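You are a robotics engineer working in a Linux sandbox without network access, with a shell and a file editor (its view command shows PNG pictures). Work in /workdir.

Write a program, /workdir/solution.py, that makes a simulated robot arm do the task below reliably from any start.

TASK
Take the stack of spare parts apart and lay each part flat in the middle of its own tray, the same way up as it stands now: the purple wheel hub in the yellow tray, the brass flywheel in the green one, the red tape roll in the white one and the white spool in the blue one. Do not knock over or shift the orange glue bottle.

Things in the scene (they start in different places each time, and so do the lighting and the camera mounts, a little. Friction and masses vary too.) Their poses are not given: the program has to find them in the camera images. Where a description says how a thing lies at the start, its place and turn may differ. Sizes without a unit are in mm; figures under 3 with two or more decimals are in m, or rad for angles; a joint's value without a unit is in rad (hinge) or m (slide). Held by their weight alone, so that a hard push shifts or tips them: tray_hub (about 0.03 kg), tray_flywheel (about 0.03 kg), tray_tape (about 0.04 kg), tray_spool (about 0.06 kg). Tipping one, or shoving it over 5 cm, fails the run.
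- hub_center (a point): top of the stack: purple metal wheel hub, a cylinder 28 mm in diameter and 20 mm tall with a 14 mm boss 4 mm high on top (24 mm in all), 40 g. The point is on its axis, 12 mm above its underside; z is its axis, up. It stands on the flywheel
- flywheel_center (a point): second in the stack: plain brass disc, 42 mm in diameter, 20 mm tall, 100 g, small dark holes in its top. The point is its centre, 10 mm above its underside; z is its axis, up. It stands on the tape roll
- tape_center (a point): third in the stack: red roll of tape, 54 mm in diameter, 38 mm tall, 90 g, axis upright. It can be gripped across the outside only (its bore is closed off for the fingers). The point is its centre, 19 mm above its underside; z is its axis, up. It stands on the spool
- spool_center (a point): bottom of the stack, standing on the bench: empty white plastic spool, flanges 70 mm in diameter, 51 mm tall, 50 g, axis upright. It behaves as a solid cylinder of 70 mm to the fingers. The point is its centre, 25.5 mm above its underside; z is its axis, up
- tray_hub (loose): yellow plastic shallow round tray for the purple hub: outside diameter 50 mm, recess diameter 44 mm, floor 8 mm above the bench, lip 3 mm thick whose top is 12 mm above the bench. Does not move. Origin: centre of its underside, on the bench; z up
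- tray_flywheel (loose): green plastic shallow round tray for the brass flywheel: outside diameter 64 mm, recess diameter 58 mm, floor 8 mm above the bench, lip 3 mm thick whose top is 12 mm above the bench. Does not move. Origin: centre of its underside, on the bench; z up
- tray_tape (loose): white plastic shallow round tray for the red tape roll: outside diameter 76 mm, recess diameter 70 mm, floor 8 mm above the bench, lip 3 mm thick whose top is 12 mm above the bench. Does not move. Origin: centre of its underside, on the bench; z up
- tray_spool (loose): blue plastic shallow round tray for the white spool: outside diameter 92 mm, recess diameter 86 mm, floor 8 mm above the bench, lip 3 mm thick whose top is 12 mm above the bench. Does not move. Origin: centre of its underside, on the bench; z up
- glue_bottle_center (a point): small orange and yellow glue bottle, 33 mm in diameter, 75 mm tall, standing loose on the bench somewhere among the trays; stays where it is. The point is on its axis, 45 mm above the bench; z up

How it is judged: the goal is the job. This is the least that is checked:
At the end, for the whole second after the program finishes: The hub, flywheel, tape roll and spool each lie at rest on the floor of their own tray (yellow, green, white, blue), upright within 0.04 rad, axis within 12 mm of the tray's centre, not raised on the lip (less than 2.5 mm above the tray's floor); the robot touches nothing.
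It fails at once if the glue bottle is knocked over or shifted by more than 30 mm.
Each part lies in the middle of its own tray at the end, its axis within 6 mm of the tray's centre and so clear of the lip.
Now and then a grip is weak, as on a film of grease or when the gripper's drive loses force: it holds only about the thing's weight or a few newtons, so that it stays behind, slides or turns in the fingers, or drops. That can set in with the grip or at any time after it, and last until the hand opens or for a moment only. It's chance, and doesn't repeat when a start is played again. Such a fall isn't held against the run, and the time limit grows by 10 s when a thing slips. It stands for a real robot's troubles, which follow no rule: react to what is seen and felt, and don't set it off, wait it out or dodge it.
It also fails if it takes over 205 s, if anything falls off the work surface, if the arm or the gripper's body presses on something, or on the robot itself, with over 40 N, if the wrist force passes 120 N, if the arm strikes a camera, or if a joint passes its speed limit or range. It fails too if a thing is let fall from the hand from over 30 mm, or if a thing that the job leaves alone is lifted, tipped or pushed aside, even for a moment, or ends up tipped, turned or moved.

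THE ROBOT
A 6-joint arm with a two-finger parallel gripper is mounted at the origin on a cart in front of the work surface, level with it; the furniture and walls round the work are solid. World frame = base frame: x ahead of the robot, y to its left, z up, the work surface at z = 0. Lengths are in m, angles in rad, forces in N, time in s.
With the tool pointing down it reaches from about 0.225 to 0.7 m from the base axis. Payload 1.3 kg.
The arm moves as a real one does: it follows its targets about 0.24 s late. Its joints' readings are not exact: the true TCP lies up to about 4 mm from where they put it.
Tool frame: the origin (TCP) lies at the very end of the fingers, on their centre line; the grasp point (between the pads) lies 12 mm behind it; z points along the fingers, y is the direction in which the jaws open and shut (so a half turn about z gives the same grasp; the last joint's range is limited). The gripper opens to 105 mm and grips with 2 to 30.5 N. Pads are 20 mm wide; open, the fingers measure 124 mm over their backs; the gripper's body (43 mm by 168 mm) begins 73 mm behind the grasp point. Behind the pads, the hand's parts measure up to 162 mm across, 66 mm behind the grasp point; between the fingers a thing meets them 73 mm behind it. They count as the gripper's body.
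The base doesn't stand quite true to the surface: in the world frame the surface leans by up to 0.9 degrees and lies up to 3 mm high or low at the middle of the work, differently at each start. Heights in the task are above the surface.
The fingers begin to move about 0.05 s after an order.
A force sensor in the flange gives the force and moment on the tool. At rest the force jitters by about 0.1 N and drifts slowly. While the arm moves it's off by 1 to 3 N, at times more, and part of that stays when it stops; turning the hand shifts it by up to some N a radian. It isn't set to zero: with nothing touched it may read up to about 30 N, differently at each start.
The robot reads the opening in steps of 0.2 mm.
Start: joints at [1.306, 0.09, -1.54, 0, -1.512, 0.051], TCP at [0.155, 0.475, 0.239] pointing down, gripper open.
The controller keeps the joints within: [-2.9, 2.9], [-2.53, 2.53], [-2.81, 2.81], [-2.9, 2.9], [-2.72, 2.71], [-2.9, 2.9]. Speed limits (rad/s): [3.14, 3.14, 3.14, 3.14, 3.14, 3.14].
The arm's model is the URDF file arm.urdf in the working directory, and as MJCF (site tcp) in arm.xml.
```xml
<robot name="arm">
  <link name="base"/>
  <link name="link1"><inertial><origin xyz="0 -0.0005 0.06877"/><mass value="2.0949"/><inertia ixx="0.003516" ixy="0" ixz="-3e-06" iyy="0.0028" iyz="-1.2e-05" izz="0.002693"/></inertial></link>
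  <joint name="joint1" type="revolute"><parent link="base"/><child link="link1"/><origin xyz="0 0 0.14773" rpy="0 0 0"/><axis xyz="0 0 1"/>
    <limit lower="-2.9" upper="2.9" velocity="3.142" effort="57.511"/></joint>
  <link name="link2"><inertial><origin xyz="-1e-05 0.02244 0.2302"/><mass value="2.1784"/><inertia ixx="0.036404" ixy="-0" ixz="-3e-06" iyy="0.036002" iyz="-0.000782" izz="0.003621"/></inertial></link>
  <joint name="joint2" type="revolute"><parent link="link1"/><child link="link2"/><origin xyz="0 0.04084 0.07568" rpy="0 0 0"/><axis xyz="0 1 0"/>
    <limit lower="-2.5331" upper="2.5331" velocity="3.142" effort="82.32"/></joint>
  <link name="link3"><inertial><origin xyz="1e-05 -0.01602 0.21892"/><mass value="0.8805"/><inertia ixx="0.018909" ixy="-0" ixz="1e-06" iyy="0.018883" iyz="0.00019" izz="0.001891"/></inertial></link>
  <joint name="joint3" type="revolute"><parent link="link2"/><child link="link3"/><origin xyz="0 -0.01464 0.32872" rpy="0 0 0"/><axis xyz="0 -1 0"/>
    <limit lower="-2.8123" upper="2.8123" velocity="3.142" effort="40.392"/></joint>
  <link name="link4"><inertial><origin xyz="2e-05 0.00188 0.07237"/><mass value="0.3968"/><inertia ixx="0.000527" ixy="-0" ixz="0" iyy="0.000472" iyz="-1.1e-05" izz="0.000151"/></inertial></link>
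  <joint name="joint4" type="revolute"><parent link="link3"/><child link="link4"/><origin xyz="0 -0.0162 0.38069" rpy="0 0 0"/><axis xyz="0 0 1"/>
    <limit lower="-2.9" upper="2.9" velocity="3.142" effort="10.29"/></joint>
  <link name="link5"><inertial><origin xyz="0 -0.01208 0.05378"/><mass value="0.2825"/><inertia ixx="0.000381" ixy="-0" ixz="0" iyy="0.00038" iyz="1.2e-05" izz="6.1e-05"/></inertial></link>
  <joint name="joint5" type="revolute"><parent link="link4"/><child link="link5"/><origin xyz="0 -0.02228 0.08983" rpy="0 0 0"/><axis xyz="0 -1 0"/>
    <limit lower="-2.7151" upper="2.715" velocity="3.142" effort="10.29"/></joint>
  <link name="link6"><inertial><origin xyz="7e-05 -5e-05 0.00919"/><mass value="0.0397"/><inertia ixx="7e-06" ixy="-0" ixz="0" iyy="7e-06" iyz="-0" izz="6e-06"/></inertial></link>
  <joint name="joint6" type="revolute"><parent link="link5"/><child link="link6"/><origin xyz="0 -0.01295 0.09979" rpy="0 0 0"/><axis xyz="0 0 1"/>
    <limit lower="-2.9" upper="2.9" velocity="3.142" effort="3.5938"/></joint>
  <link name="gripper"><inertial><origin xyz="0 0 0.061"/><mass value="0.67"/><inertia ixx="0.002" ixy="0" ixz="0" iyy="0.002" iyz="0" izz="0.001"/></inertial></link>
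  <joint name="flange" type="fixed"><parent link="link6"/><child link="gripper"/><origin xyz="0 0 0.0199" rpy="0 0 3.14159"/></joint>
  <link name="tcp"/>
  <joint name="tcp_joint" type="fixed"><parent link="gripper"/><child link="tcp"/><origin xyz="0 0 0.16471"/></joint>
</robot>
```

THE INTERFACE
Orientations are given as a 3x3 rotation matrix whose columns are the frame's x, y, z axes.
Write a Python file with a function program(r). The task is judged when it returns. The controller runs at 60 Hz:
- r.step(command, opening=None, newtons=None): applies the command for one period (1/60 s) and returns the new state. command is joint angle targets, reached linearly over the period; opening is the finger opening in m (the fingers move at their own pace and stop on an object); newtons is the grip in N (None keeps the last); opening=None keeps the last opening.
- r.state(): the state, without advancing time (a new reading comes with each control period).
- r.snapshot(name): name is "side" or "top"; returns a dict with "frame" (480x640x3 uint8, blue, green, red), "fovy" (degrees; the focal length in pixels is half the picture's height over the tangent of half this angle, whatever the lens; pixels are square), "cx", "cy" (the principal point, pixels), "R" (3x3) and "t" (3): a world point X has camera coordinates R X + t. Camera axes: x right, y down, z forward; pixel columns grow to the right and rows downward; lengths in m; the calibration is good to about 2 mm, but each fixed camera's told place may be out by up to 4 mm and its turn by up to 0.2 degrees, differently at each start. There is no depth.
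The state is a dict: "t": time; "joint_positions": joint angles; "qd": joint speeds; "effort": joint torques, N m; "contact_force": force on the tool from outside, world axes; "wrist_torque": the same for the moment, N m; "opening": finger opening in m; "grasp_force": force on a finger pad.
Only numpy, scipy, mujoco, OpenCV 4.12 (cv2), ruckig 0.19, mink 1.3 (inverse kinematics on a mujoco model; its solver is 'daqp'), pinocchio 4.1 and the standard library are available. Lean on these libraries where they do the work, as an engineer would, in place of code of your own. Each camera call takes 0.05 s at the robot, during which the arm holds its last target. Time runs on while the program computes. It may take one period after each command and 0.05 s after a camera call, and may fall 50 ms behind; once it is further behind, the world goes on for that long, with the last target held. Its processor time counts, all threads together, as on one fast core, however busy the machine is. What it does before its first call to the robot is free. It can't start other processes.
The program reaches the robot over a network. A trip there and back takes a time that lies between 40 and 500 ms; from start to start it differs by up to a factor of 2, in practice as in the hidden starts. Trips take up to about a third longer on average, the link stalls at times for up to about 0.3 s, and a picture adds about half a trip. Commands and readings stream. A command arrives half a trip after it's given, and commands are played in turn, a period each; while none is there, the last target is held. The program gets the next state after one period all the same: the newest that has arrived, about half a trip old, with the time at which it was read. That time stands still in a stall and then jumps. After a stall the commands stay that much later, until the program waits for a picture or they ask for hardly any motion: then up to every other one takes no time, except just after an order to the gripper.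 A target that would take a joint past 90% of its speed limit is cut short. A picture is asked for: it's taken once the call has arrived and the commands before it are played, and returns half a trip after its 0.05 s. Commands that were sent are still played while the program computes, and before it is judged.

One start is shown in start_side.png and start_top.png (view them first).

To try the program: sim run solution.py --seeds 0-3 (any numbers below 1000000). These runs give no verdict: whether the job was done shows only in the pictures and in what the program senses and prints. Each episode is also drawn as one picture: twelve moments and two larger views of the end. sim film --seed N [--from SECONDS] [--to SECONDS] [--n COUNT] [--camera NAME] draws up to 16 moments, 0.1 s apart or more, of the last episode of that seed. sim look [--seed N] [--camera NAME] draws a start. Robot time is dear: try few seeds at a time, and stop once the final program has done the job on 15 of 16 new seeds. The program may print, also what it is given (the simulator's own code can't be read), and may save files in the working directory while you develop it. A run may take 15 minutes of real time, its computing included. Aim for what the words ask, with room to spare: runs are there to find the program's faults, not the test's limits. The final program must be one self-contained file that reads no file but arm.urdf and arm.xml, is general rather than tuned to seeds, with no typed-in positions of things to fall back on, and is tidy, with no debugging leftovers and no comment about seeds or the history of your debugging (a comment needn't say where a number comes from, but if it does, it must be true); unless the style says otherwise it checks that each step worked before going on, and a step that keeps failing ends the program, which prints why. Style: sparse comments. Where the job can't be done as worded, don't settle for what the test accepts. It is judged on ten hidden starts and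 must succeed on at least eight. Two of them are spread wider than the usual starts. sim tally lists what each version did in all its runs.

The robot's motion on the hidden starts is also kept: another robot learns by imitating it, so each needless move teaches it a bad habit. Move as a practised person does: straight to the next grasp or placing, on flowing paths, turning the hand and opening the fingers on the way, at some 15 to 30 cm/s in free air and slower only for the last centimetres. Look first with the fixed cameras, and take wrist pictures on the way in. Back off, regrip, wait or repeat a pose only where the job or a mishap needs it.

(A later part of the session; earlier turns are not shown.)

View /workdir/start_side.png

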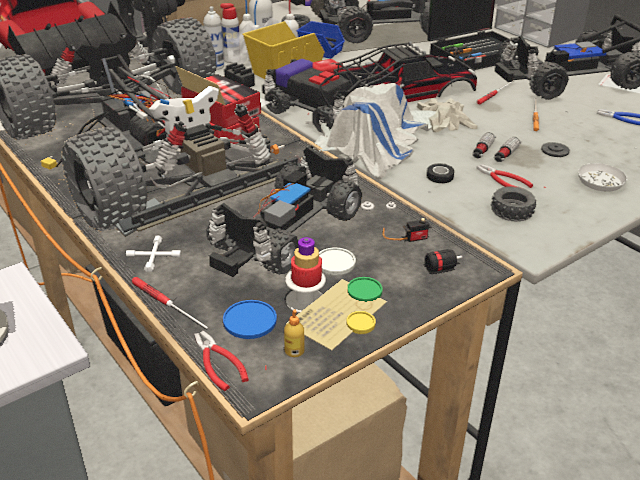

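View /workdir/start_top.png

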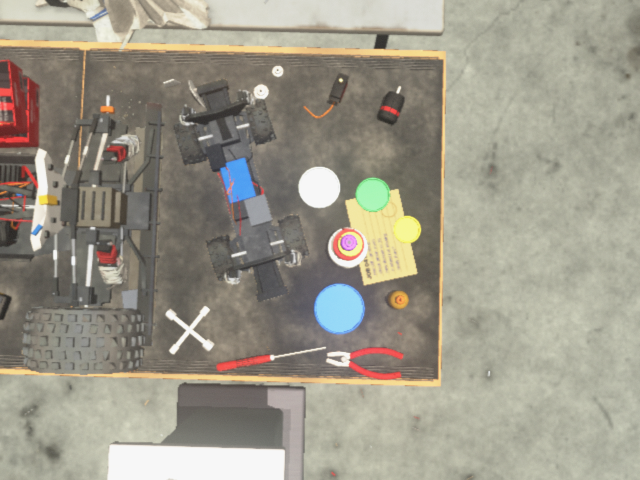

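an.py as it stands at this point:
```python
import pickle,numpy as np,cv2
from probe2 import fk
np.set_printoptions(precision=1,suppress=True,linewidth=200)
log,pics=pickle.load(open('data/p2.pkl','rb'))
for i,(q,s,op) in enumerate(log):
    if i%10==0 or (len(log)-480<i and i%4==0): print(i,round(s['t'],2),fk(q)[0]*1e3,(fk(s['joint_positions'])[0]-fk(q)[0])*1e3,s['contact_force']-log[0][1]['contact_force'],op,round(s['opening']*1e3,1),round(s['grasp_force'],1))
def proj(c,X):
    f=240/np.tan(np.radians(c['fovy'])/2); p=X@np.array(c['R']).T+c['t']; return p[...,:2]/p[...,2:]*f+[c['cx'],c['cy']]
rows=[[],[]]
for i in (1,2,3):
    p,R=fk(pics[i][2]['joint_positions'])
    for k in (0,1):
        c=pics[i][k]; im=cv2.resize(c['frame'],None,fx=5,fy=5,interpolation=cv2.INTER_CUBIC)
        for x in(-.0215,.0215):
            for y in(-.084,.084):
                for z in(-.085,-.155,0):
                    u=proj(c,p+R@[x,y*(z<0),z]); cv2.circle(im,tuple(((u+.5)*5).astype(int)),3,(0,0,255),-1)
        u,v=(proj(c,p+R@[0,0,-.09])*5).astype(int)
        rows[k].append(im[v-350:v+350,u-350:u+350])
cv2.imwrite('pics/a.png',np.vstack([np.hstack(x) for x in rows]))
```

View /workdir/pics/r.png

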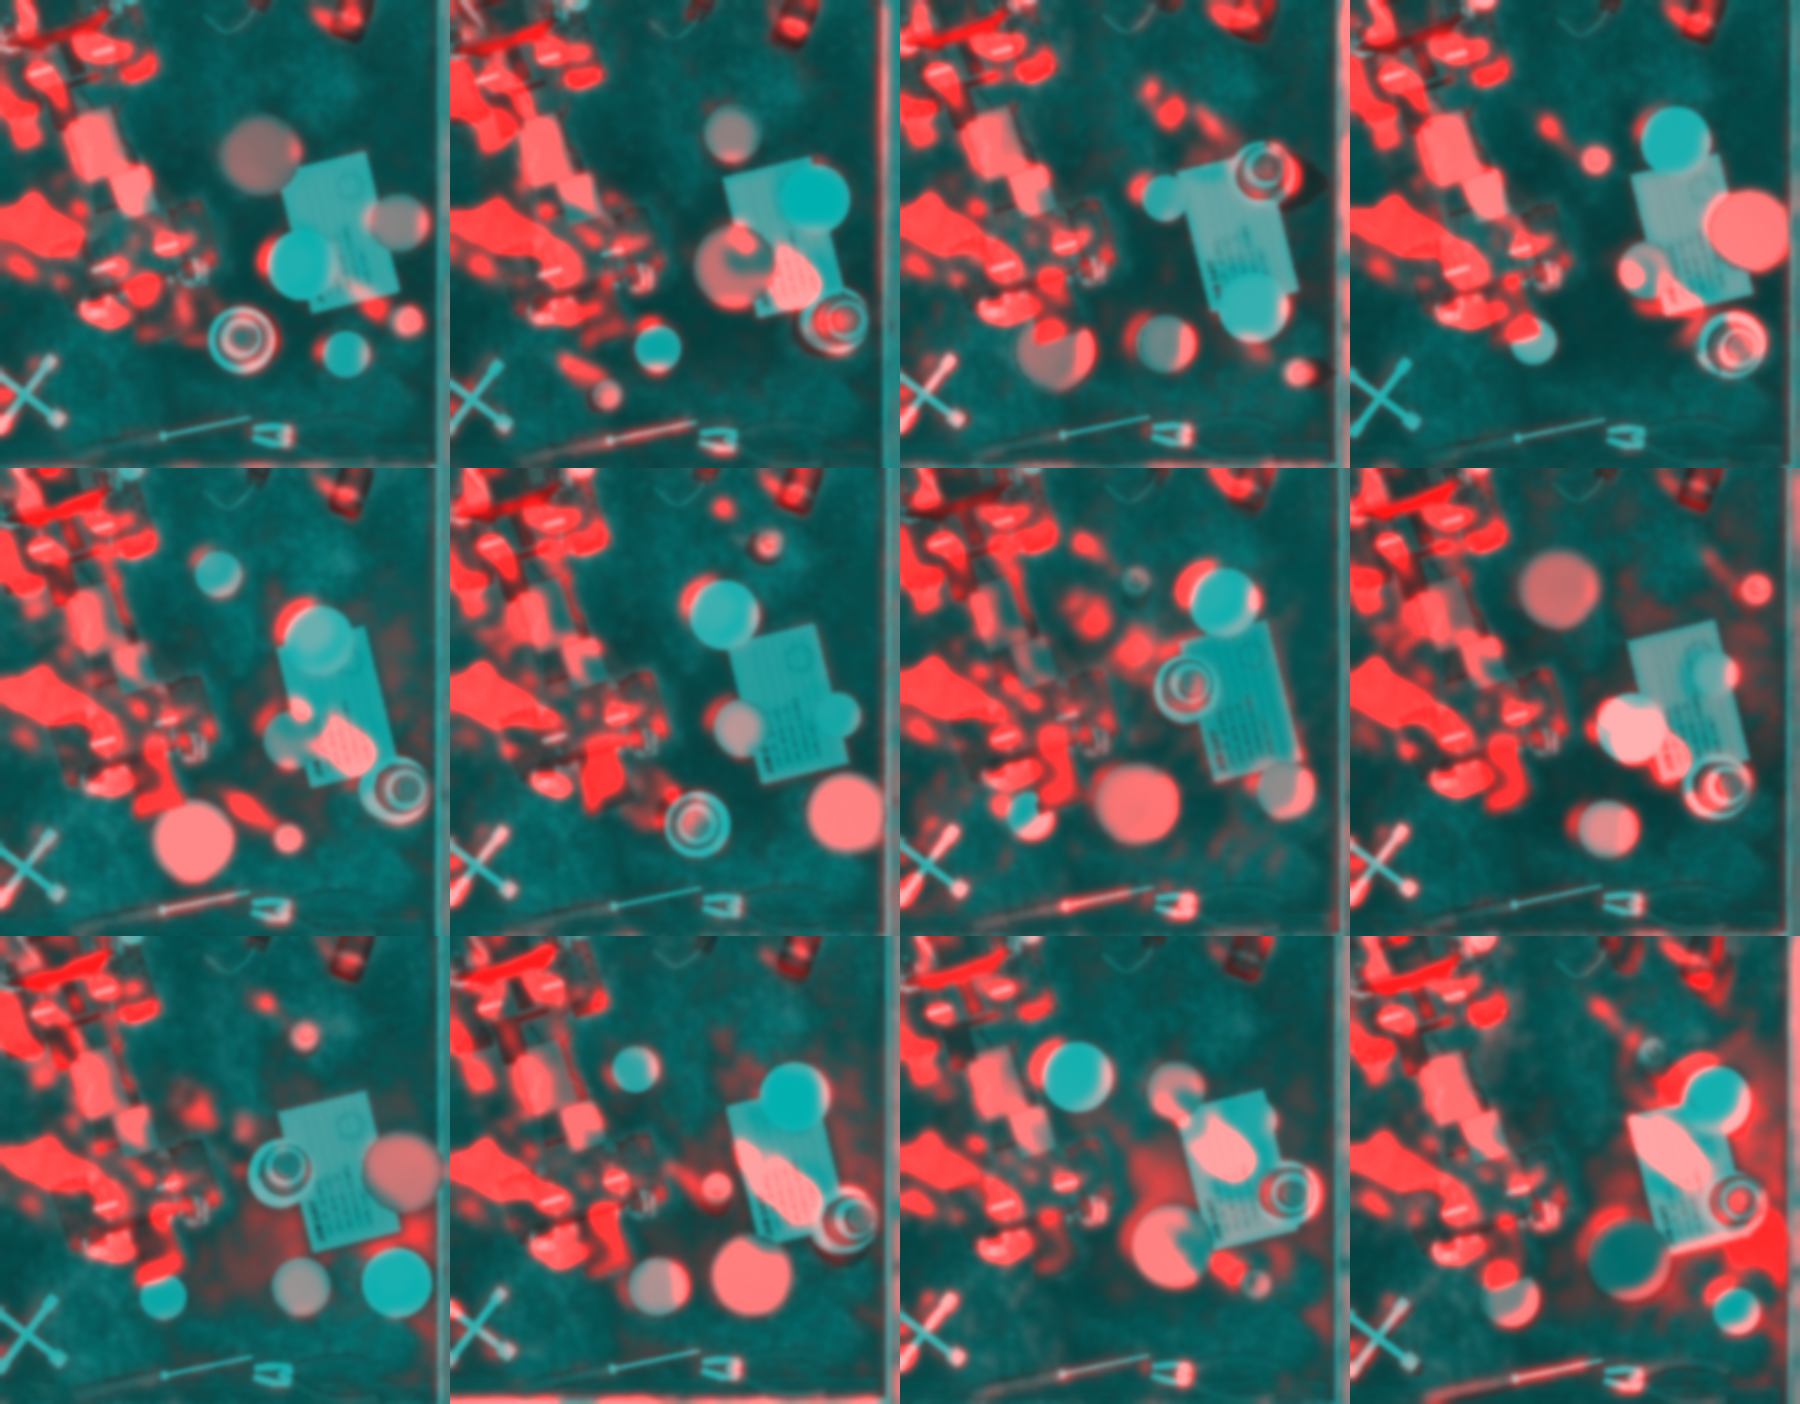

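```bash
cd /workdir; cat > rect.py <<'E'
import pickle,cv2,numpy as np
def proj(c,X):
    f=240/np.tan(np.radians(c['fovy'])/2); p=X@np.array(c['R']).T+c['t']; return p[...,:2]/p[...,2:]*f+[c['cx'],c['cy']]
out=[]
for i in range(12):
  d=pickle.load(open(f'data/s{i}.pkl','rb'))
  xs=np.arange(0.8,0.28,-0.002); ys=np.arange(0.05,-0.45,-0.002)
  X,Y=np.meshgrid(xs,ys,indexing='ij'); ims=[]
  for n in ('top','side'):
    fr=d[n]['frame']
    g=np.log(cv2.cvtColor(fr,cv2.COLOR_BGR2GRAY).astype(np.float32)+5)
    e=np.abs(cv2.GaussianBlur(g,(0,0),.8)-cv2.GaussianBlur(g,(0,0),2))>(0.025 if n=='top' else .05)
    h=cv2.cvtColor(fr,cv2.COLOR_BGR2HSV)
    col=((h[...,1]>65)&(h[...,2]>110))|(cv2.erode((h[...,2]>200).astype('uint8'),np.ones((7,7)))>0)
    e&=cv2.dilate(col.astype('uint8'),cv2.getStructuringElement(2,(15,15)))==0
    e=cv2.morphologyEx(e.astype('uint8'),cv2.MORPH_CLOSE,cv2.getStructuringElement(2,(19,19)))
    uv=proj(d[n],np.stack([X,Y,0*X+0.06],-1)).astype(np.float32)
    ims.append(cv2.remap(e,uv[...,0],uv[...,1],0))
    if n=='top': G=cv2.remap(fr[...,1],uv[...,0],uv[...,1],1)
  out.append(cv2.resize(np.dstack([G*.5+ims[0]*100,G*.7,ims[0]*ims[1]*255]).astype('uint8'),None,fx=1.8,fy=1.8))
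cv2.imwrite('pics/r.png',np.vstack([np.hstack(out[k:k+4]) for k in (0,4,8)]))
E
python rect.py
```

View /workdir/pics/r.png

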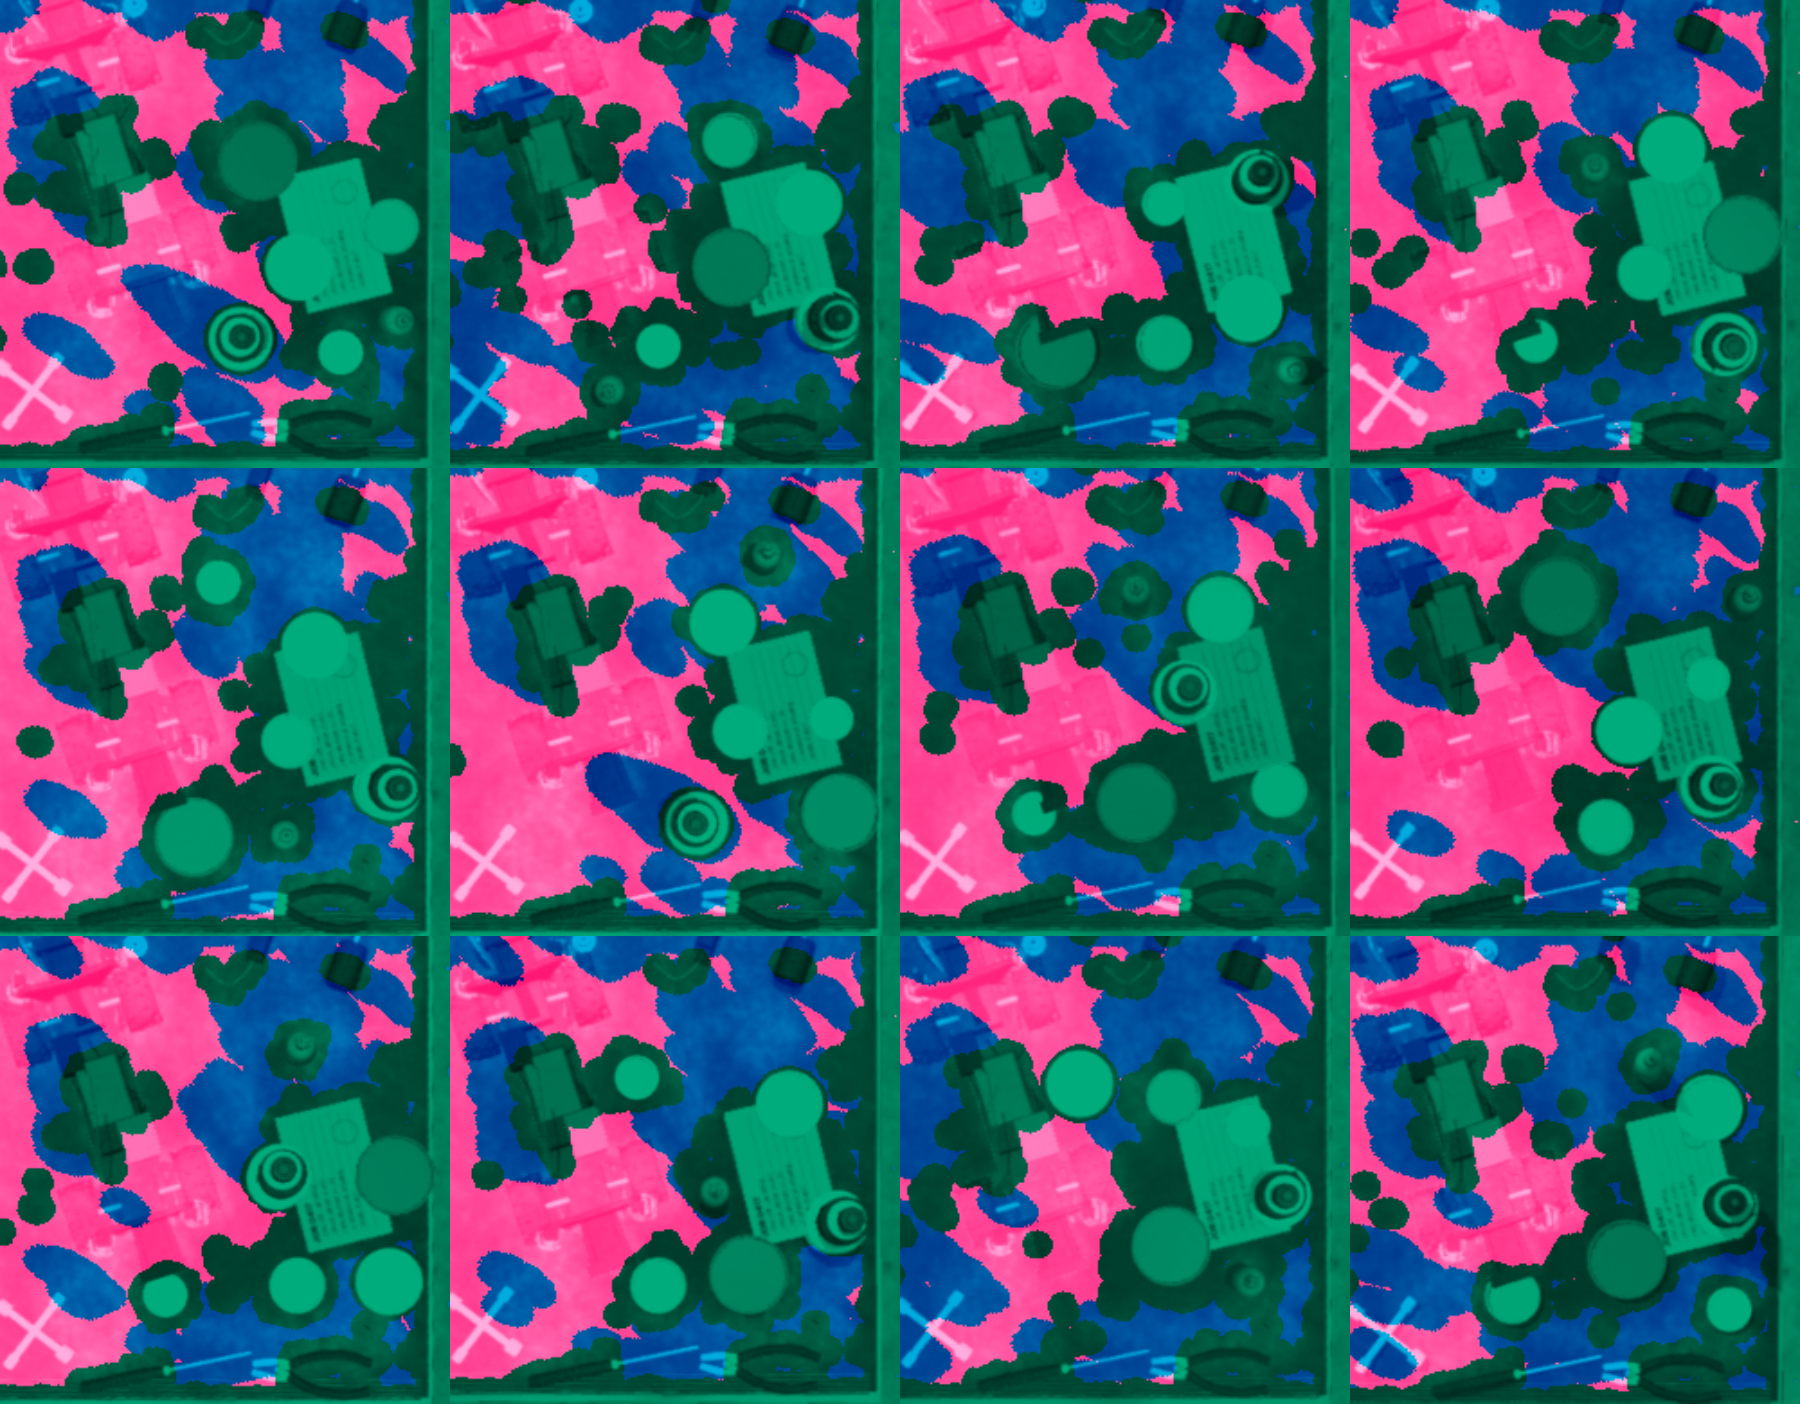

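```bash
cd /workdir; python - <<'E'
s=open('rect.py').read()
s=s.replace("(0.025 if n=='top' else .05)",".06")
s=s.replace("e=cv2.morphologyEx(e.astype('uint8'),cv2.MORPH_CLOSE,cv2.getStructuringElement(2,(19,19)))","e=np.minimum(cv2.GaussianBlur(e.astype('float32'),(0,0),6)*8,1)")
s=s.replace("(15,15)","(11,11)")
open('rect.py','w').write(s)
E
python rect.py
```

View /workdir/pics/r.png

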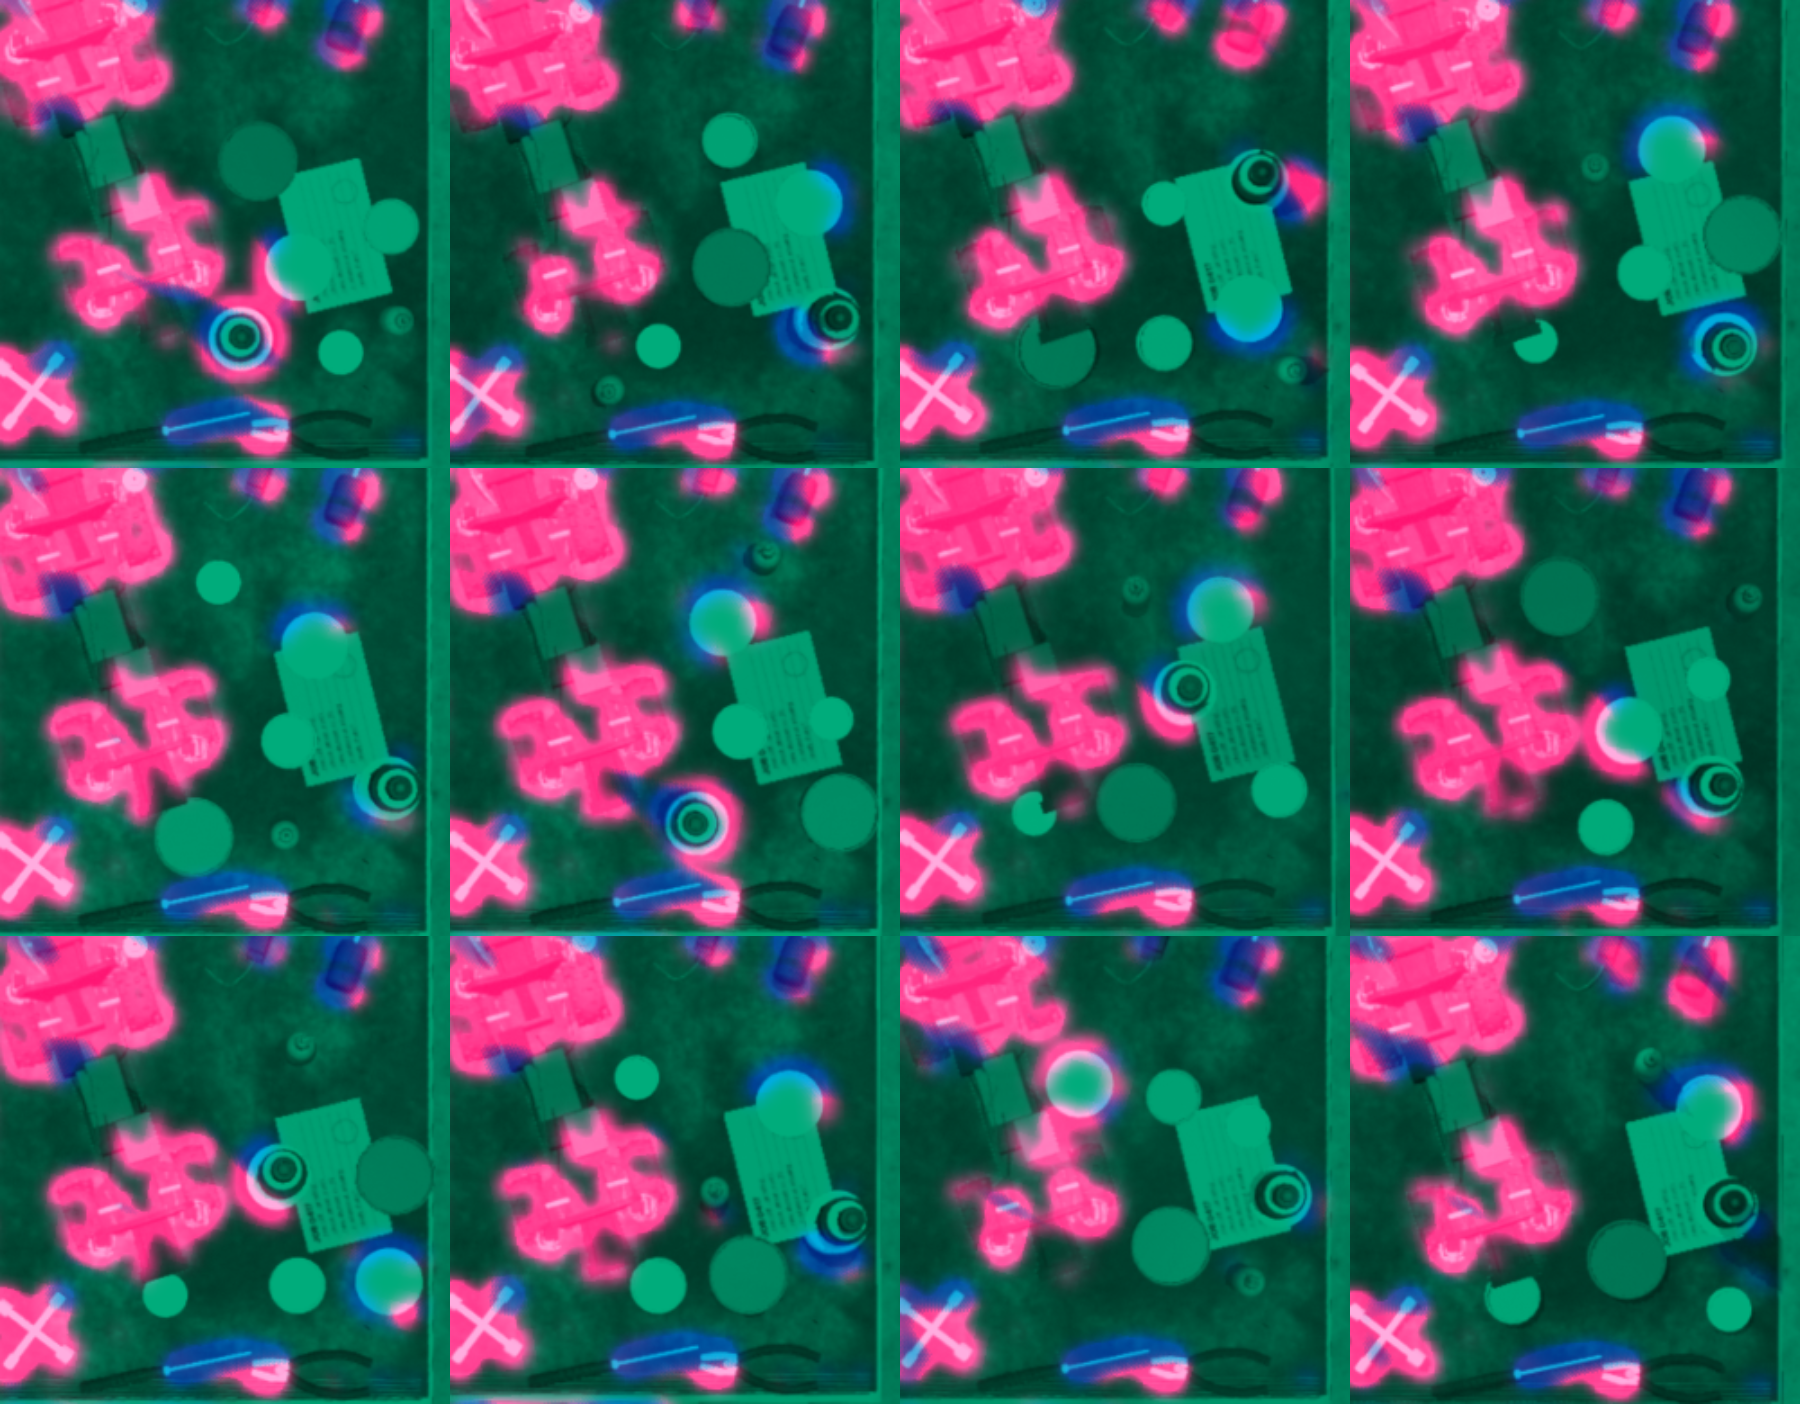

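```bash
cd /workdir; cat > lag.py <<'E'
import pickle,numpy as np
from scipy.optimize import least_squares
from scipy.signal import lfilter
log,pics=pickle.load(open('data/p2.pkl','rb'))
L=log[:292]; tc=np.arange(len(L))/60; ts=np.array([s['t'] for q,s,o in L]); ts-=ts[0]
for j in (0,1,2,4,5):
    c=np.array([q[j] for q,s,o in L]); y=np.array([s['joint_positions'][j] for q,s,o in L])
    def f(p):
        x=c-c[0]
        for tau in p[1:]:
            a=np.exp(-1/60/tau); x=lfilter([1-a],[1,-a],x)
        return np.interp(ts-p[0],tc,x)+c[0]-y
    r=least_squares(f,[.2,.12,.03],bounds=(0.001,1)); print(j,r.x,np.std(r.fun))
E
python lag.py
cat > vision.py <<'E'
from dataclasses import dataclass, field

import cv2
import mink
import mujoco
import numpy as np
from scipy.ndimage import gaussian_filter1d
from scipy.optimize import least_squares
from scipy.spatial.transform import Rotation

UP = np.array([0.0, 0.0, 1.0])
TRAY_FLOOR, TRAY_LIP = 0.008, 0.012

# name: (radius, height, colour, tray radius, tray colour), from the top of the stack down
PARTS = {
    "hub": (0.014, 0.020, "purple", 0.025, "yellow"),
    "flywheel": (0.021, 0.020, "brass", 0.032, "green"),
    "tape": (0.027, 0.038, "red", 0.038, "white"),
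    "spool": (0.035, 0.051, "white", 0.046, "blue"),
}

# Boxes in OpenCV's hue, saturation and value.
COLOURS = {
    "purple": [((128, 70, 40), (158, 255, 255))],
    "brass": [((15, 105, 70), (30, 215, 255))],
    "red": [((0, 90, 60), (8, 255, 255)), ((170, 90, 60), (180, 255, 255))],
    "white": [((0, 0, 135), (180, 45, 255))],
    "yellow": [((28, 75, 120), (36, 255, 255)), ((22, 115, 110), (36, 255, 255))],
    "green": [((50, 55, 70), (80, 255, 255))],
    "blue": [((90, 70, 80), (120, 255, 255))],
    "orange": [((9, 110, 80), (25, 255, 255))],
    "paper": [((17, 60, 150), (34, 255, 255))],
}

BODY = np.array([(x, y, z) for x in (-0.0215, 0.0215) for y in (-0.084, 0.084) for z in (-0.157, -0.085)])


class Failure(Exception):
    pass


def unit(angle):
    return np.array([np.cos(angle), np.sin(angle), 0.0])


def colour_mask(image, colour):
    hsv = cv2.cvtColor(image, cv2.COLOR_BGR2HSV)
    return np.any([cv2.inRange(hsv, low, high) for low, high in COLOURS[colour]], axis=0)


@dataclass(eq=False)
class Thing:
    """A cylinder; `tip` is the radius and height of a narrower piece on its top."""
    name: str
    colour: str
    radius: float
    height: float
    tip: tuple = (0.0, 0.0)
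    centre: np.ndarray = None
    axis: np.ndarray = field(default_factory=UP.copy)

    def points(self, centre, axis):
        u = np.cross(axis, UP) if abs(axis[2]) < 0.9 else np.cross(axis, unit(0))
        u /= np.linalg.norm(u)
        a = np.linspace(0, 2 * np.pi, 48, endpoint=False)[:, None]
        ring = np.cos(a) * u + np.sin(a) * np.cross(axis, u)
        half = self.height / 2
        rims = (self.radius, -half), (self.radius, half), (self.tip[0], half + self.tip[1])
        return np.vstack([centre + radius * ring + along * axis for radius, along in rims])


@dataclass
class Sighting:
    camera: "Camera"
    pixel: np.ndarray
    weight: np.ndarray
    score: float

    def residual(self, point):
        return self.weight @ (self.camera.project(point) - self.pixel)


class Camera:
    def __init__(self, shot):
        self.told = np.array(shot["R"]), -np.array(shot["R"]).T @ shot["t"]
        self.focal = shot["frame"].shape[0] / 2 / np.tan(np.radians(shot["fovy"]) / 2)
        self.middle = np.array([shot["cx"], shot["cy"]])
        self.frame = shot["frame"]
        self.correct(np.zeros(6))

    def correct(self, error):
        self.R = cv2.Rodrigues(error[:3])[0] @ self.told[0]
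        self.origin = self.told[1] + error[3:]

    def project(self, points):
        p = (points - self.origin) @ self.R.T
        return p[..., :2] / p[..., 2:] * self.focal + self.middle

    def at_height(self, pixel, z):
        ray = np.append((pixel - self.middle) / self.focal, 1.0) @ self.R
        return self.origin + ray * (z - self.origin[2]) / ray[2]

    def outline(self, points, count):
        """Evenly spaced pixels and outward normals on the silhouette of a convex body."""
        hull = cv2.convexHull(self.project(points).astype(np.float32))[:, 0].astype(float)
        edges = np.roll(hull, -1, axis=0) - hull
        lengths = np.linalg.norm(edges, axis=1)
        ends = np.cumsum(lengths)
        s = (np.arange(count) + 0.5) * ends[-1] / count
        k = np.searchsorted(ends, s)
        along = edges[k] / lengths[k, None]
        return hull[k] + along * (s - ends[k] + lengths[k])[:, None], along[:, ::-1] * [1, -1]

    def edge_shift(self, pixels, normals, colour, reach):
        """The shift that lays an outline on the edges of a patch of this colour, and the normals that agree."""
        s = np.arange(-reach - 3, reach + 3.1, 0.5)
        at = (pixels[:, None] + normals[:, None] * s[:, None]).astype(np.float32)
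        strip = cv2.remap(self.frame, at, None, cv2.INTER_LINEAR)
        own = colour_mask(strip, colour)
        strip = strip.astype(np.float32)
        contrast = np.linalg.norm(strip[:, 4:-2] - strip[:, 2:-4], axis=2)
        gate = own[:, :-6] * (1 - 0.65 * own[:, 6:])
        s = s[3:-3]
        votes = gaussian_filter1d(gate * np.tanh(contrast / 35), 1.0, axis=1)
        steps = np.arange(-reach, reach + 0.1, 0.5)
        shifts = np.stack(np.meshgrid(steps, steps), -1).reshape(-1, 2)
        shifts = shifts[np.linalg.norm(shifts, axis=1) <= reach]
        columns = np.rint((shifts @ normals.T - s[0]) * 2).astype(int)
        shift = shifts[votes[np.arange(len(pixels)), columns].sum(axis=1).argmax()]
        for _ in range(2):
            expected = normals @ shift
            near = (abs(s - expected[:, None]) < 1.6) * contrast ** 2
            found = (near @ s) / (near.sum(axis=1) + 1e-6)
            good = (abs(found - expected) < 0.8) & ((near * (gate > 0)).max(axis=1) > 12 ** 2)
            n = normals[good]
            shift = shift + np.linalg.solve(n.T @ n + np.eye(2), n.T @ (found - expected)[good])
        support = (gate * (near > 0)).max(axis=1) * good
        return shift, normals[good], support.mean()

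    def sight(self, points, centre, colour, reach, count=72):
        pixels, normals = self.outline(points, count)
        first, _, _ = self.edge_shift(pixels, normals, colour, reach)
        second, n, score = self.edge_shift(pixels + first, normals, colour, 1.5)
        values, vectors = np.linalg.eigh(n.T @ n / count)
        weight = 6 * np.sqrt(np.maximum(values - 0.02, 0))[:, None] * vectors.T
        return Sighting(self, self.project(centre) + first + second, weight, score)

    def candidates(self, thing, axis, z, count):
        """Places in reach where the picture looks like the thing, seen from above, with its centre at height z."""
        rise = thing.height / 2 * abs(axis[2])
        below = np.append(self.origin[:2], z)
        pixels, normals = self.outline(thing.points(below, axis), 28)
        pixels -= self.project(below)
        rows, columns = self.frame.shape[:2]
        pad = 48
        frame = cv2.copyMakeBorder(self.frame, pad, pad, pad, pad, cv2.BORDER_CONSTANT)
        own = colour_mask(frame, thing.colour).astype(np.uint8)
        total = np.zeros((rows, columns), np.float32)
        for pixel, normal in zip(pixels, normals):
            inner, outer = (np.s_[v:v + rows, u:u + columns]
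                            for u, v in np.rint([pixel - 1.7 * normal, pixel + 1.7 * normal]).astype(int) + pad)
            contrast = cv2.transform(cv2.absdiff(frame[inner], frame[outer]), np.ones((1, 3)))
            cv2.accumulate(cv2.min(contrast, 50) * own[inner], total)
        total = cv2.GaussianBlur(total, (0, 0), 0.8)
        places = []
        for _ in range(4 * count):
            _, value, _, peak = cv2.minMaxLoc(total)
            cv2.circle(total, peak, 8, 0, -1)
            place = self.at_height(np.array(peak), z + rise) - rise * UP
            if value > 0 and 0.2 < np.hypot(*place[:2]) < 0.8:
                places.append(place)
        return places[:count]
E
cat > tv.py <<'E'
import pickle,time,sys
from vision import *
np.set_printoptions(precision=1,suppress=True,linewidth=200)
out=[]
for i in range(12):
    d=pickle.load(open(f'data/s{i}.pkl','rb')); top,side=Camera(d['top']),Camera(d['side']); t=time.process_time()
    things=[(Thing('hub','purple',.014,.02,(.007,.004)),.119)]+[(Thing(n,v[4],v[3],.012),.006) for n,v in PARTS.items()]+[(Thing('b','orange',.0165,.046,(.004,.02)),.023)]
    print(i); row=''
    ims={top:cv2.resize(top.frame,None,fx=3,fy=3),side:cv2.resize(side.frame,None,fx=3,fy=3)}
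    def tr(th,c):
        a=top.sight(th.points(c,UP),c,th.colour,5); c=top.at_height(a.pixel,c[2]); b=side.sight(th.points(c,UP),c,th.colour,9); return a,b,c
    def draw(th,a,b,c):
        for s in (a,b):
            for p in s.camera.outline(th.points(c,UP),40)[0]+s.pixel-s.camera.project(c): cv2.circle(ims[s.camera],tuple(((p+.5)*3).astype(int)),1,(255,0,255),-1)
    for th,z in things:
        res=sorted([tr(th,c) for c in top.candidates(th,UP,z,3)],key=lambda x:-x[0].score-.5*x[1].score)
        a,b,c=res[0]; draw(th,a,b,c)
        print('  ',th.colour,c*1e3,b.pixel-side.project(c),[(round(float(a.score),2),round(float(b.score),2)) for a,b,c in res])
        if th.colour=='purple':
            for n,z in(('flywheel',.099),('tape',.07),('spool',.0255)):
                v=PARTS[n]; th=Thing(n,v[2],v[0],v[1]); a,b,c=tr(th,np.append(c[:2],z)); draw(th,a,b,c); print('    ',n,c*1e3,b.pixel-side.project(c),round(a.score,2),round(b.score,2))
    print(time.process_time()-t)
E
python tv.py
```

```text
0 [0.30086443 0.16719235 0.06128855] 0.009398608641359186
1 [0.32667373 0.09800897 0.09800644] 0.004928082296740416
2 [0.32421877 0.09881109 0.09883919] 0.005245538032601409
4 [0.36669978 0.16549403 0.0080354 ] 0.002081586506396078
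5 [0.30003347 0.18079984 0.04848908] 0.007622401353696617
0
   purple [ 428.  -216.7  119. ] [-2.3  0.6] [(1.0, 0.99), (0.93, 1.0), (0.16, 0.94)]
     flywheel [ 427.8 -215.    99. ] [-2.3  0.6] 1.0 0.78
     tape [ 426.  -215.6   70. ] [-3.1 -0. ] 1.0 0.74
     spool [ 424.3 -216.6   25.5] [-2.6 -0.6] 1.0 0.54
   yellow [ 407.6 -332.8    6. ] [-2.7  0. ] [(1.0, 0.96), (0.68, 0.0), (0.28, 0.0)]
   green [ 552.9 -391.2    6. ] [-3.   0.6] [(1.0, 0.85), (0.83, 0.72), (0.76, 0.72)]
   white [ 506.  -284.3    6. ] [-2.7  0.5] [(1.0, 0.79), (0.79, 0.45)]
   blue [ 628.2 -236.9    6. ] [-2.9  0.7] [(1.0, 0.85), (0.23, 0.0), (0.19, 0.04)]
   orange [ 444.6 -394.9   23. ] [-3.  -0.5] [(1.0, 0.89), (0.65, 0.89), (0.28, 0.89)]
0.893074162
1
   purple [ 449.  -372.6  119. ] [5.3 1.5] [(1.0, 0.86), (0.75, 0.99), (0.15, 0.17)]
     flywheel [ 446.6 -376.5   99. ] [4.6 0.5] 1.0 0.75
     tape [ 447.5 -374.6   70. ] [4.7 0.7] 0.96 0.75
     spool [ 446.  -372.5   25.5] [ 5. -0.] 0.69 0.56
   yellow [ 414.2 -180.2    6. ] [4.5 0.5] [(1.0, 1.0), (1.0, 1.0), (0.44, 0.0)]
   green [ 651.9 -262.5    6. ] [4.2 2.4] [(1.0, 0.79), (1.0, 0.74), (0.9, 0.72)]
   white [ 579.2 -354.2    6. ] [4.7 1.8] [(1.0, 0.65), (0.51, 0.41), (0.26, 0.11)]
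   blue [ 505.  -264.3    6. ] [4.6 1.9] [(1.0, 0.6), (0.25, 0.01), (0.19, 0.08)]
   orange [ 365.6 -125.3   23. ] [ 4.4 -0.8] [(0.96, 0.94), (0.48, 0.02), (0.32, 0.03)]
0.7923095490000001
2
   purple [ 601.4 -345.   119. ] [-2.7 -0.8] [(1.0, 0.99), (1.0, 0.99), (0.39, 0.97)]
     flywheel [ 602.8 -344.7   99. ] [-3.5 -1. ] 0.94 0.68
     tape [ 601.5 -345.4   70. ] [-2.9 -1.3] 0.97 0.76
     spool [ 602.4 -348.2   25.5] [-3.1 -2.1] 0.62 0.36
   yellow [ 579.9 -243.5    6. ] [-2.1 -1.6] [(0.99, 0.78), (0.53, 0.0), (0.26, 0.0)]
   green [ 419.1 -243.4    6. ] [-1.8 -0.9] [(1.0, 0.97), (1.0, 0.97), (1.0, 0.94)]
   white [ 459.  -341.3    6. ] [-2.5 -1.3] [(1.0, 0.75), (0.47, 0.32), (0.26, 0.07)]
   blue [ 411.3 -118.3    6. ] [-1.3 -1.8] [(0.79, 0.74), (0.78, 0.75), (0.27, 0.0)]
   orange [ 389.1 -386.9   23. ] [-2.3 -1.9] [(1.0, 0.96), (0.97, 0.94), (0.29, 0.96)]
0.7457603449999999
3
   purple [ 416.6 -367.2  119. ] [-0.3  2.5] [(1.0, 0.97), (0.14, 0.99), (0.12, 1.0)]
     flywheel [ 414.9 -369.4   99. ] [-0.4  1.3] 1.0 0.76
     tape [ 415.5 -367.    70. ] [-0.5  1.4] 0.78 0.72
     spool [ 417.9 -368.    25.5] [-0.3  0.2] 0.93 0.49
   yellow [ 421.2 -153.5    6. ] [0.5 0.8] [(0.75, 0.94), (0.56, 0.0), (0.23, 0.51)]
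   green [ 500.3 -279.5    6. ] [-0.8  1. ] [(0.99, 0.33), (0.94, 0.33), (0.94, 0.31)]
   white [ 642.6 -310.5    6. ] [-0.4  0.2] [(0.99, 0.73), (0.77, 0.38)]
   blue [ 544.1 -392.9    6. ] [0.  0.8] [(1.0, 0.69), (0.22, 0.05), (0.23, 0.02)]
   orange [ 617.9 -221.7   23. ] [-0.1 -0.8] [(0.99, 0.93), (0.58, 0.9), (0.29, 0.89)]
0.7014751330000002
4
   purple [ 446.5 -383.8  119. ] [ 2.3 -1.2] [(1.0, 0.99), (0.6, 1.0), (0.17, 0.39)]
     flywheel [ 444.9 -385.2   99. ] [ 2.2 -2. ] 1.0 0.75
     tape [ 445.8 -386.1   70. ] [ 2.1 -1.5] 1.0 0.76
     spool [ 444.  -383.4   25.5] [ 2.7 -2.5] 0.6 0.58
   yellow [ 681.8 -191.7    6. ] [ 1.3 -0.7] [(1.0, 0.96), (0.64, 0.0), (0.26, 0.0)]
   green [ 498.5 -273.1    6. ] [ 3.1 -0.6] [(1.0, 0.43), (0.94, 0.43), (0.93, 0.44)]
   white [ 608.5 -303.     6. ] [ 1.9 -0.6] [(0.96, 0.54), (0.5, 0.43)]
   blue [ 387.5 -163.5    6. ] [ 2.3 -1.3] [(0.9, 0.85), (0.27, 0.02), (0.21, 0.05)]
   orange [ 392.5 -266.5   23. ] [ 1.8 -2.4] [(0.74, 0.93), (0.51, 0.95), (0.39, 0.26)]
0.6355630780000006
5
   purple [ 407.1 -221.5  119. ] [-0.8 -0.2] [(1.0, 0.99), (0.65, 0.99), (0.56, 0.99)]
     flywheel [ 407.2 -224.1   99. ] [-0.9 -0.9] 1.0 0.76
     tape [ 407.1 -220.6   70. ] [-0.9 -0.7] 1.0 0.76
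     spool [ 405.7 -223.7   25.5] [-0.8 -1.3] 0.99 0.6
   yellow [ 525.7 -379.     6. ] [-0.2 -0.4] [(1.0, 0.67), (0.44, 0.62), (0.74, 0.0)]
   green [ 510.7 -273.4    6. ] [-0.  -0.2] [(0.89, 0.71), (0.99, 0.5), (0.97, 0.53)]
   white [ 636.7 -253.6    6. ] [-0.7 -0.9] [(0.95, 0.78), (0.56, 0.42), (0.3, 0.06)]
   blue [ 417.3 -389.3    6. ] [0.5 0.3] [(1.0, 0.94), (0.22, 0.05), (0.23, 0.0)]
   orange [ 707.6 -301.4   23. ] [-0.1 -2. ] [(1.0, 0.93), (0.5, 0.93), (0.35, 0.95)]
0.7338677009999994
6
   purple [ 552.5 -268.9  119. ] [-0.4 -2.9] [(1.0, 1.0), (1.0, 1.0), (0.6, 1.0)]
     flywheel [ 555.4 -268.4   99. ] [-1.3 -3.1] 1.0 0.78
     tape [ 553.6 -265.8   70. ] [-0.1 -3.5] 0.97 0.75
     spool [ 553.1 -266.3   25.5] [-0.1 -3.3] 1.0 0.31
   yellow [415.4 -93.5   6. ] [ 0.8 -4.7] [(0.83, 0.75), (0.68, 0.0), (0.18, 0.79)]
   green [ 442.7 -376.5    6. ] [-0.7 -3.6] [(1.0, 0.54), (1.0, 0.51), (0.97, 0.54)]
   white [ 650.3 -308.6    6. ] [-0.8 -2.4] [(0.88, 0.65), (0.79, 0.28)]
   blue [ 427.7 -211.6    6. ] [-0.1 -4.6] [(1.0, 0.88), (0.25, 0.0), (0.21, 0.05)]
   orange [ 667.1 -211.3   23. ] [-0.1 -4.3] [(1.0, 0.95), (0.51, 0.95), (0.28, 0.0)]
0.6717823999999997
7
   purple [ 448.6 -357.3  119. ] [-2.8  0.8] [(1.0, 0.99), (1.0, 0.97), (0.13, 0.99)]
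     flywheel [ 448.9 -356.    99. ] [-3.7 -0.1] 0.88 0.68
     tape [ 446.4 -354.1   70. ] [-3.1  0.1] 0.89 0.67
     spool [ 447.  -353.2   25.5] [-3.  -0.7] 0.85 0.54
   yellow [ 571.1 -353.     6. ] [-3.5  1.7] [(0.99, 0.54), (0.64, 0.0), (0.28, 0.0)]
   green [ 400.1 -234.6    6. ] [-2.6 -0.4] [(1.0, 0.94), (1.0, 0.94), (1.0, 0.93)]
   white [ 511.4 -261.6    6. ] [-2.4 -0.3] [(1.0, 0.42), (0.51, 0.45), (0.17, 0.01)]
   blue [ 666.6 -181.6    6. ] [-2.7 -1. ] [(1.0, 0.99), (0.25, 0.04), (0.22, 0.01)]
   orange [ 658.7 -392.1   23. ] [-2.5 -1.1] [(1.0, 0.94), (0.38, 0.96), (0.38, 0.95)]
0.7613436519999999
8
   purple [ 536.9 -260.8  119. ] [2.5 1.6] [(1.0, 0.97), (0.9, 0.99), (0.12, 0.12)]
     flywheel [ 538.5 -260.6   99. ] [2.  1.6] 1.0 0.74
     tape [ 535.5 -261.8   70. ] [2.5 1.3] 0.9 0.76
     spool [ 534.7 -259.5   25.5] [3.2 1.1] 0.97 0.38
   yellow [ 400.1 -130.8    6. ] [2.6 0.5] [(0.85, 0.9), (0.4, 0.89), (0.53, 0.0)]
   green [ 411.7 -283.3    6. ] [2.6 0.7] [(1.0, 0.83), (1.0, 0.81), (1.0, 0.79)]
   white [ 416.  -388.9    6. ] [ 2.7 -0.3] [(1.0, 0.65), (0.86, 0.26), (0.3, 0.12)]
   blue [ 539.1 -396.4    6. ] [2.9 1.1] [(0.96, 0.74), (0.24, 0.02), (0.21, 0.06)]
   orange [ 681.4 -285.    23. ] [2.3 0.3] [(1.0, 0.94), (0.51, 0.94), (0.42, 0.91)]
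0.6315799059999998
9
   purple [ 483.9 -386.5  119. ] [-5.5  1.7] [(1.0, 0.99), (0.18, 1.0), (0.12, 0.97)]
     flywheel [ 484.6 -385.1   99. ] [-6.4  0.9] 0.85 0.71
     tape [ 483.4 -384.7   70. ] [-5.3  0.8] 1.0 0.72
     spool [ 483.3 -382.4   25.5] [-5.6  0. ] 0.65 0.58
   yellow [ 651.5 -155.2    6. ] [-4.9  1.4] [(1.0, 0.83), (0.58, 0.0), (0.26, 0.0)]
   green [ 411.5 -179.8    6. ] [-5.4  1.1] [(1.0, 0.94), (1.0, 0.89), (1.0, 0.76)]
   white [ 621.1 -331.3    6. ] [-4.8  0.1] [(1.0, 0.5), (0.47, 0.41), (0.3, 0.08)]
   blue [ 424.  -284.1    6. ] [-5.3  0.9] [(1.0, 0.92), (0.25, 0.03), (0.22, 0.06)]
   orange [ 518.4 -244.4   23. ] [-5.6  0.1] [(1.0, 0.95), (0.68, 0.95), (0.54, 0.95)]
0.667938605999999
10
   purple [ 509.5 -370.   119. ] [-1.9 -1.3] [(1.0, 0.94), (0.89, 0.99), (0.14, 1.0)]
     flywheel [ 511.5 -372.5   99. ] [-2.6 -2.5] 1.0 0.75
     tape [ 513.  -370.8   70. ] [-1.7 -1.9] 1.0 0.68
     spool [ 512.8 -373.7   25.5] [-2.7 -3. ] 0.85 0.4
   yellow [ 595.1 -341.     6. ] [-3.  -1.7] [(0.94, 0.53), (0.71, 0.53), (0.67, 0.0)]
   green [ 628.5 -255.1    6. ] [-2.6 -0.8] [(0.94, 0.62), (0.93, 0.62), (0.85, 0.62)]
   white [ 643.3 -146.4    6. ] [-1.9 -1.9] [(1.0, 0.96)]
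   blue [ 456.3 -251.8    6. ] [-1.8 -1.9] [(1.0, 0.61), (1.0, 0.61), (0.23, 0.0)]
   orange [ 416. -340.   23.] [-2.1 -4. ] [(1.0, 0.94), (0.6, 0.94), (0.26, 0.18)]
0.6266722839999996
11
   purple [ 501.1 -366.8  119. ] [ 2.2 -2.5] [(1.0, 0.97), (0.54, 0.96), (0.13, 0.45)]
     flywheel [ 500.8 -370.1   99. ] [ 1.6 -3.5] 1.0 0.75
     tape [ 503.2 -369.6   70. ] [ 1.7 -3.5] 1.0 0.72
     spool [ 502.3 -373.2   25.5] [-0.1 -5.2] 0.53 0.32
   yellow [ 384.5 -377.4    6. ] [ 2.5 -3.8] [(1.0, 0.85), (0.46, 0.0), (0.26, 0.0)]
   green [ 399.6 -127.3    6. ] [ 1.9 -2.2] [(0.72, 0.99), (0.25, 0.67), (0.25, 0.55)]
   white [ 616.9 -354.6    6. ] [ 1.5 -3.1] [(1.0, 0.61), (0.27, 0.14), (0.23, 0.02)]
   blue [ 442.1 -258.8    6. ] [ 2.7 -2.8] [(1.0, 0.85), (0.23, 0.05), (0.24, 0.0)]
   orange [ 663.  -283.2   23. ] [ 1.5 -4.7] [(1.0, 0.95), (0.56, 0.96), (0.54, 0.01)]
0.6626914279999987
```

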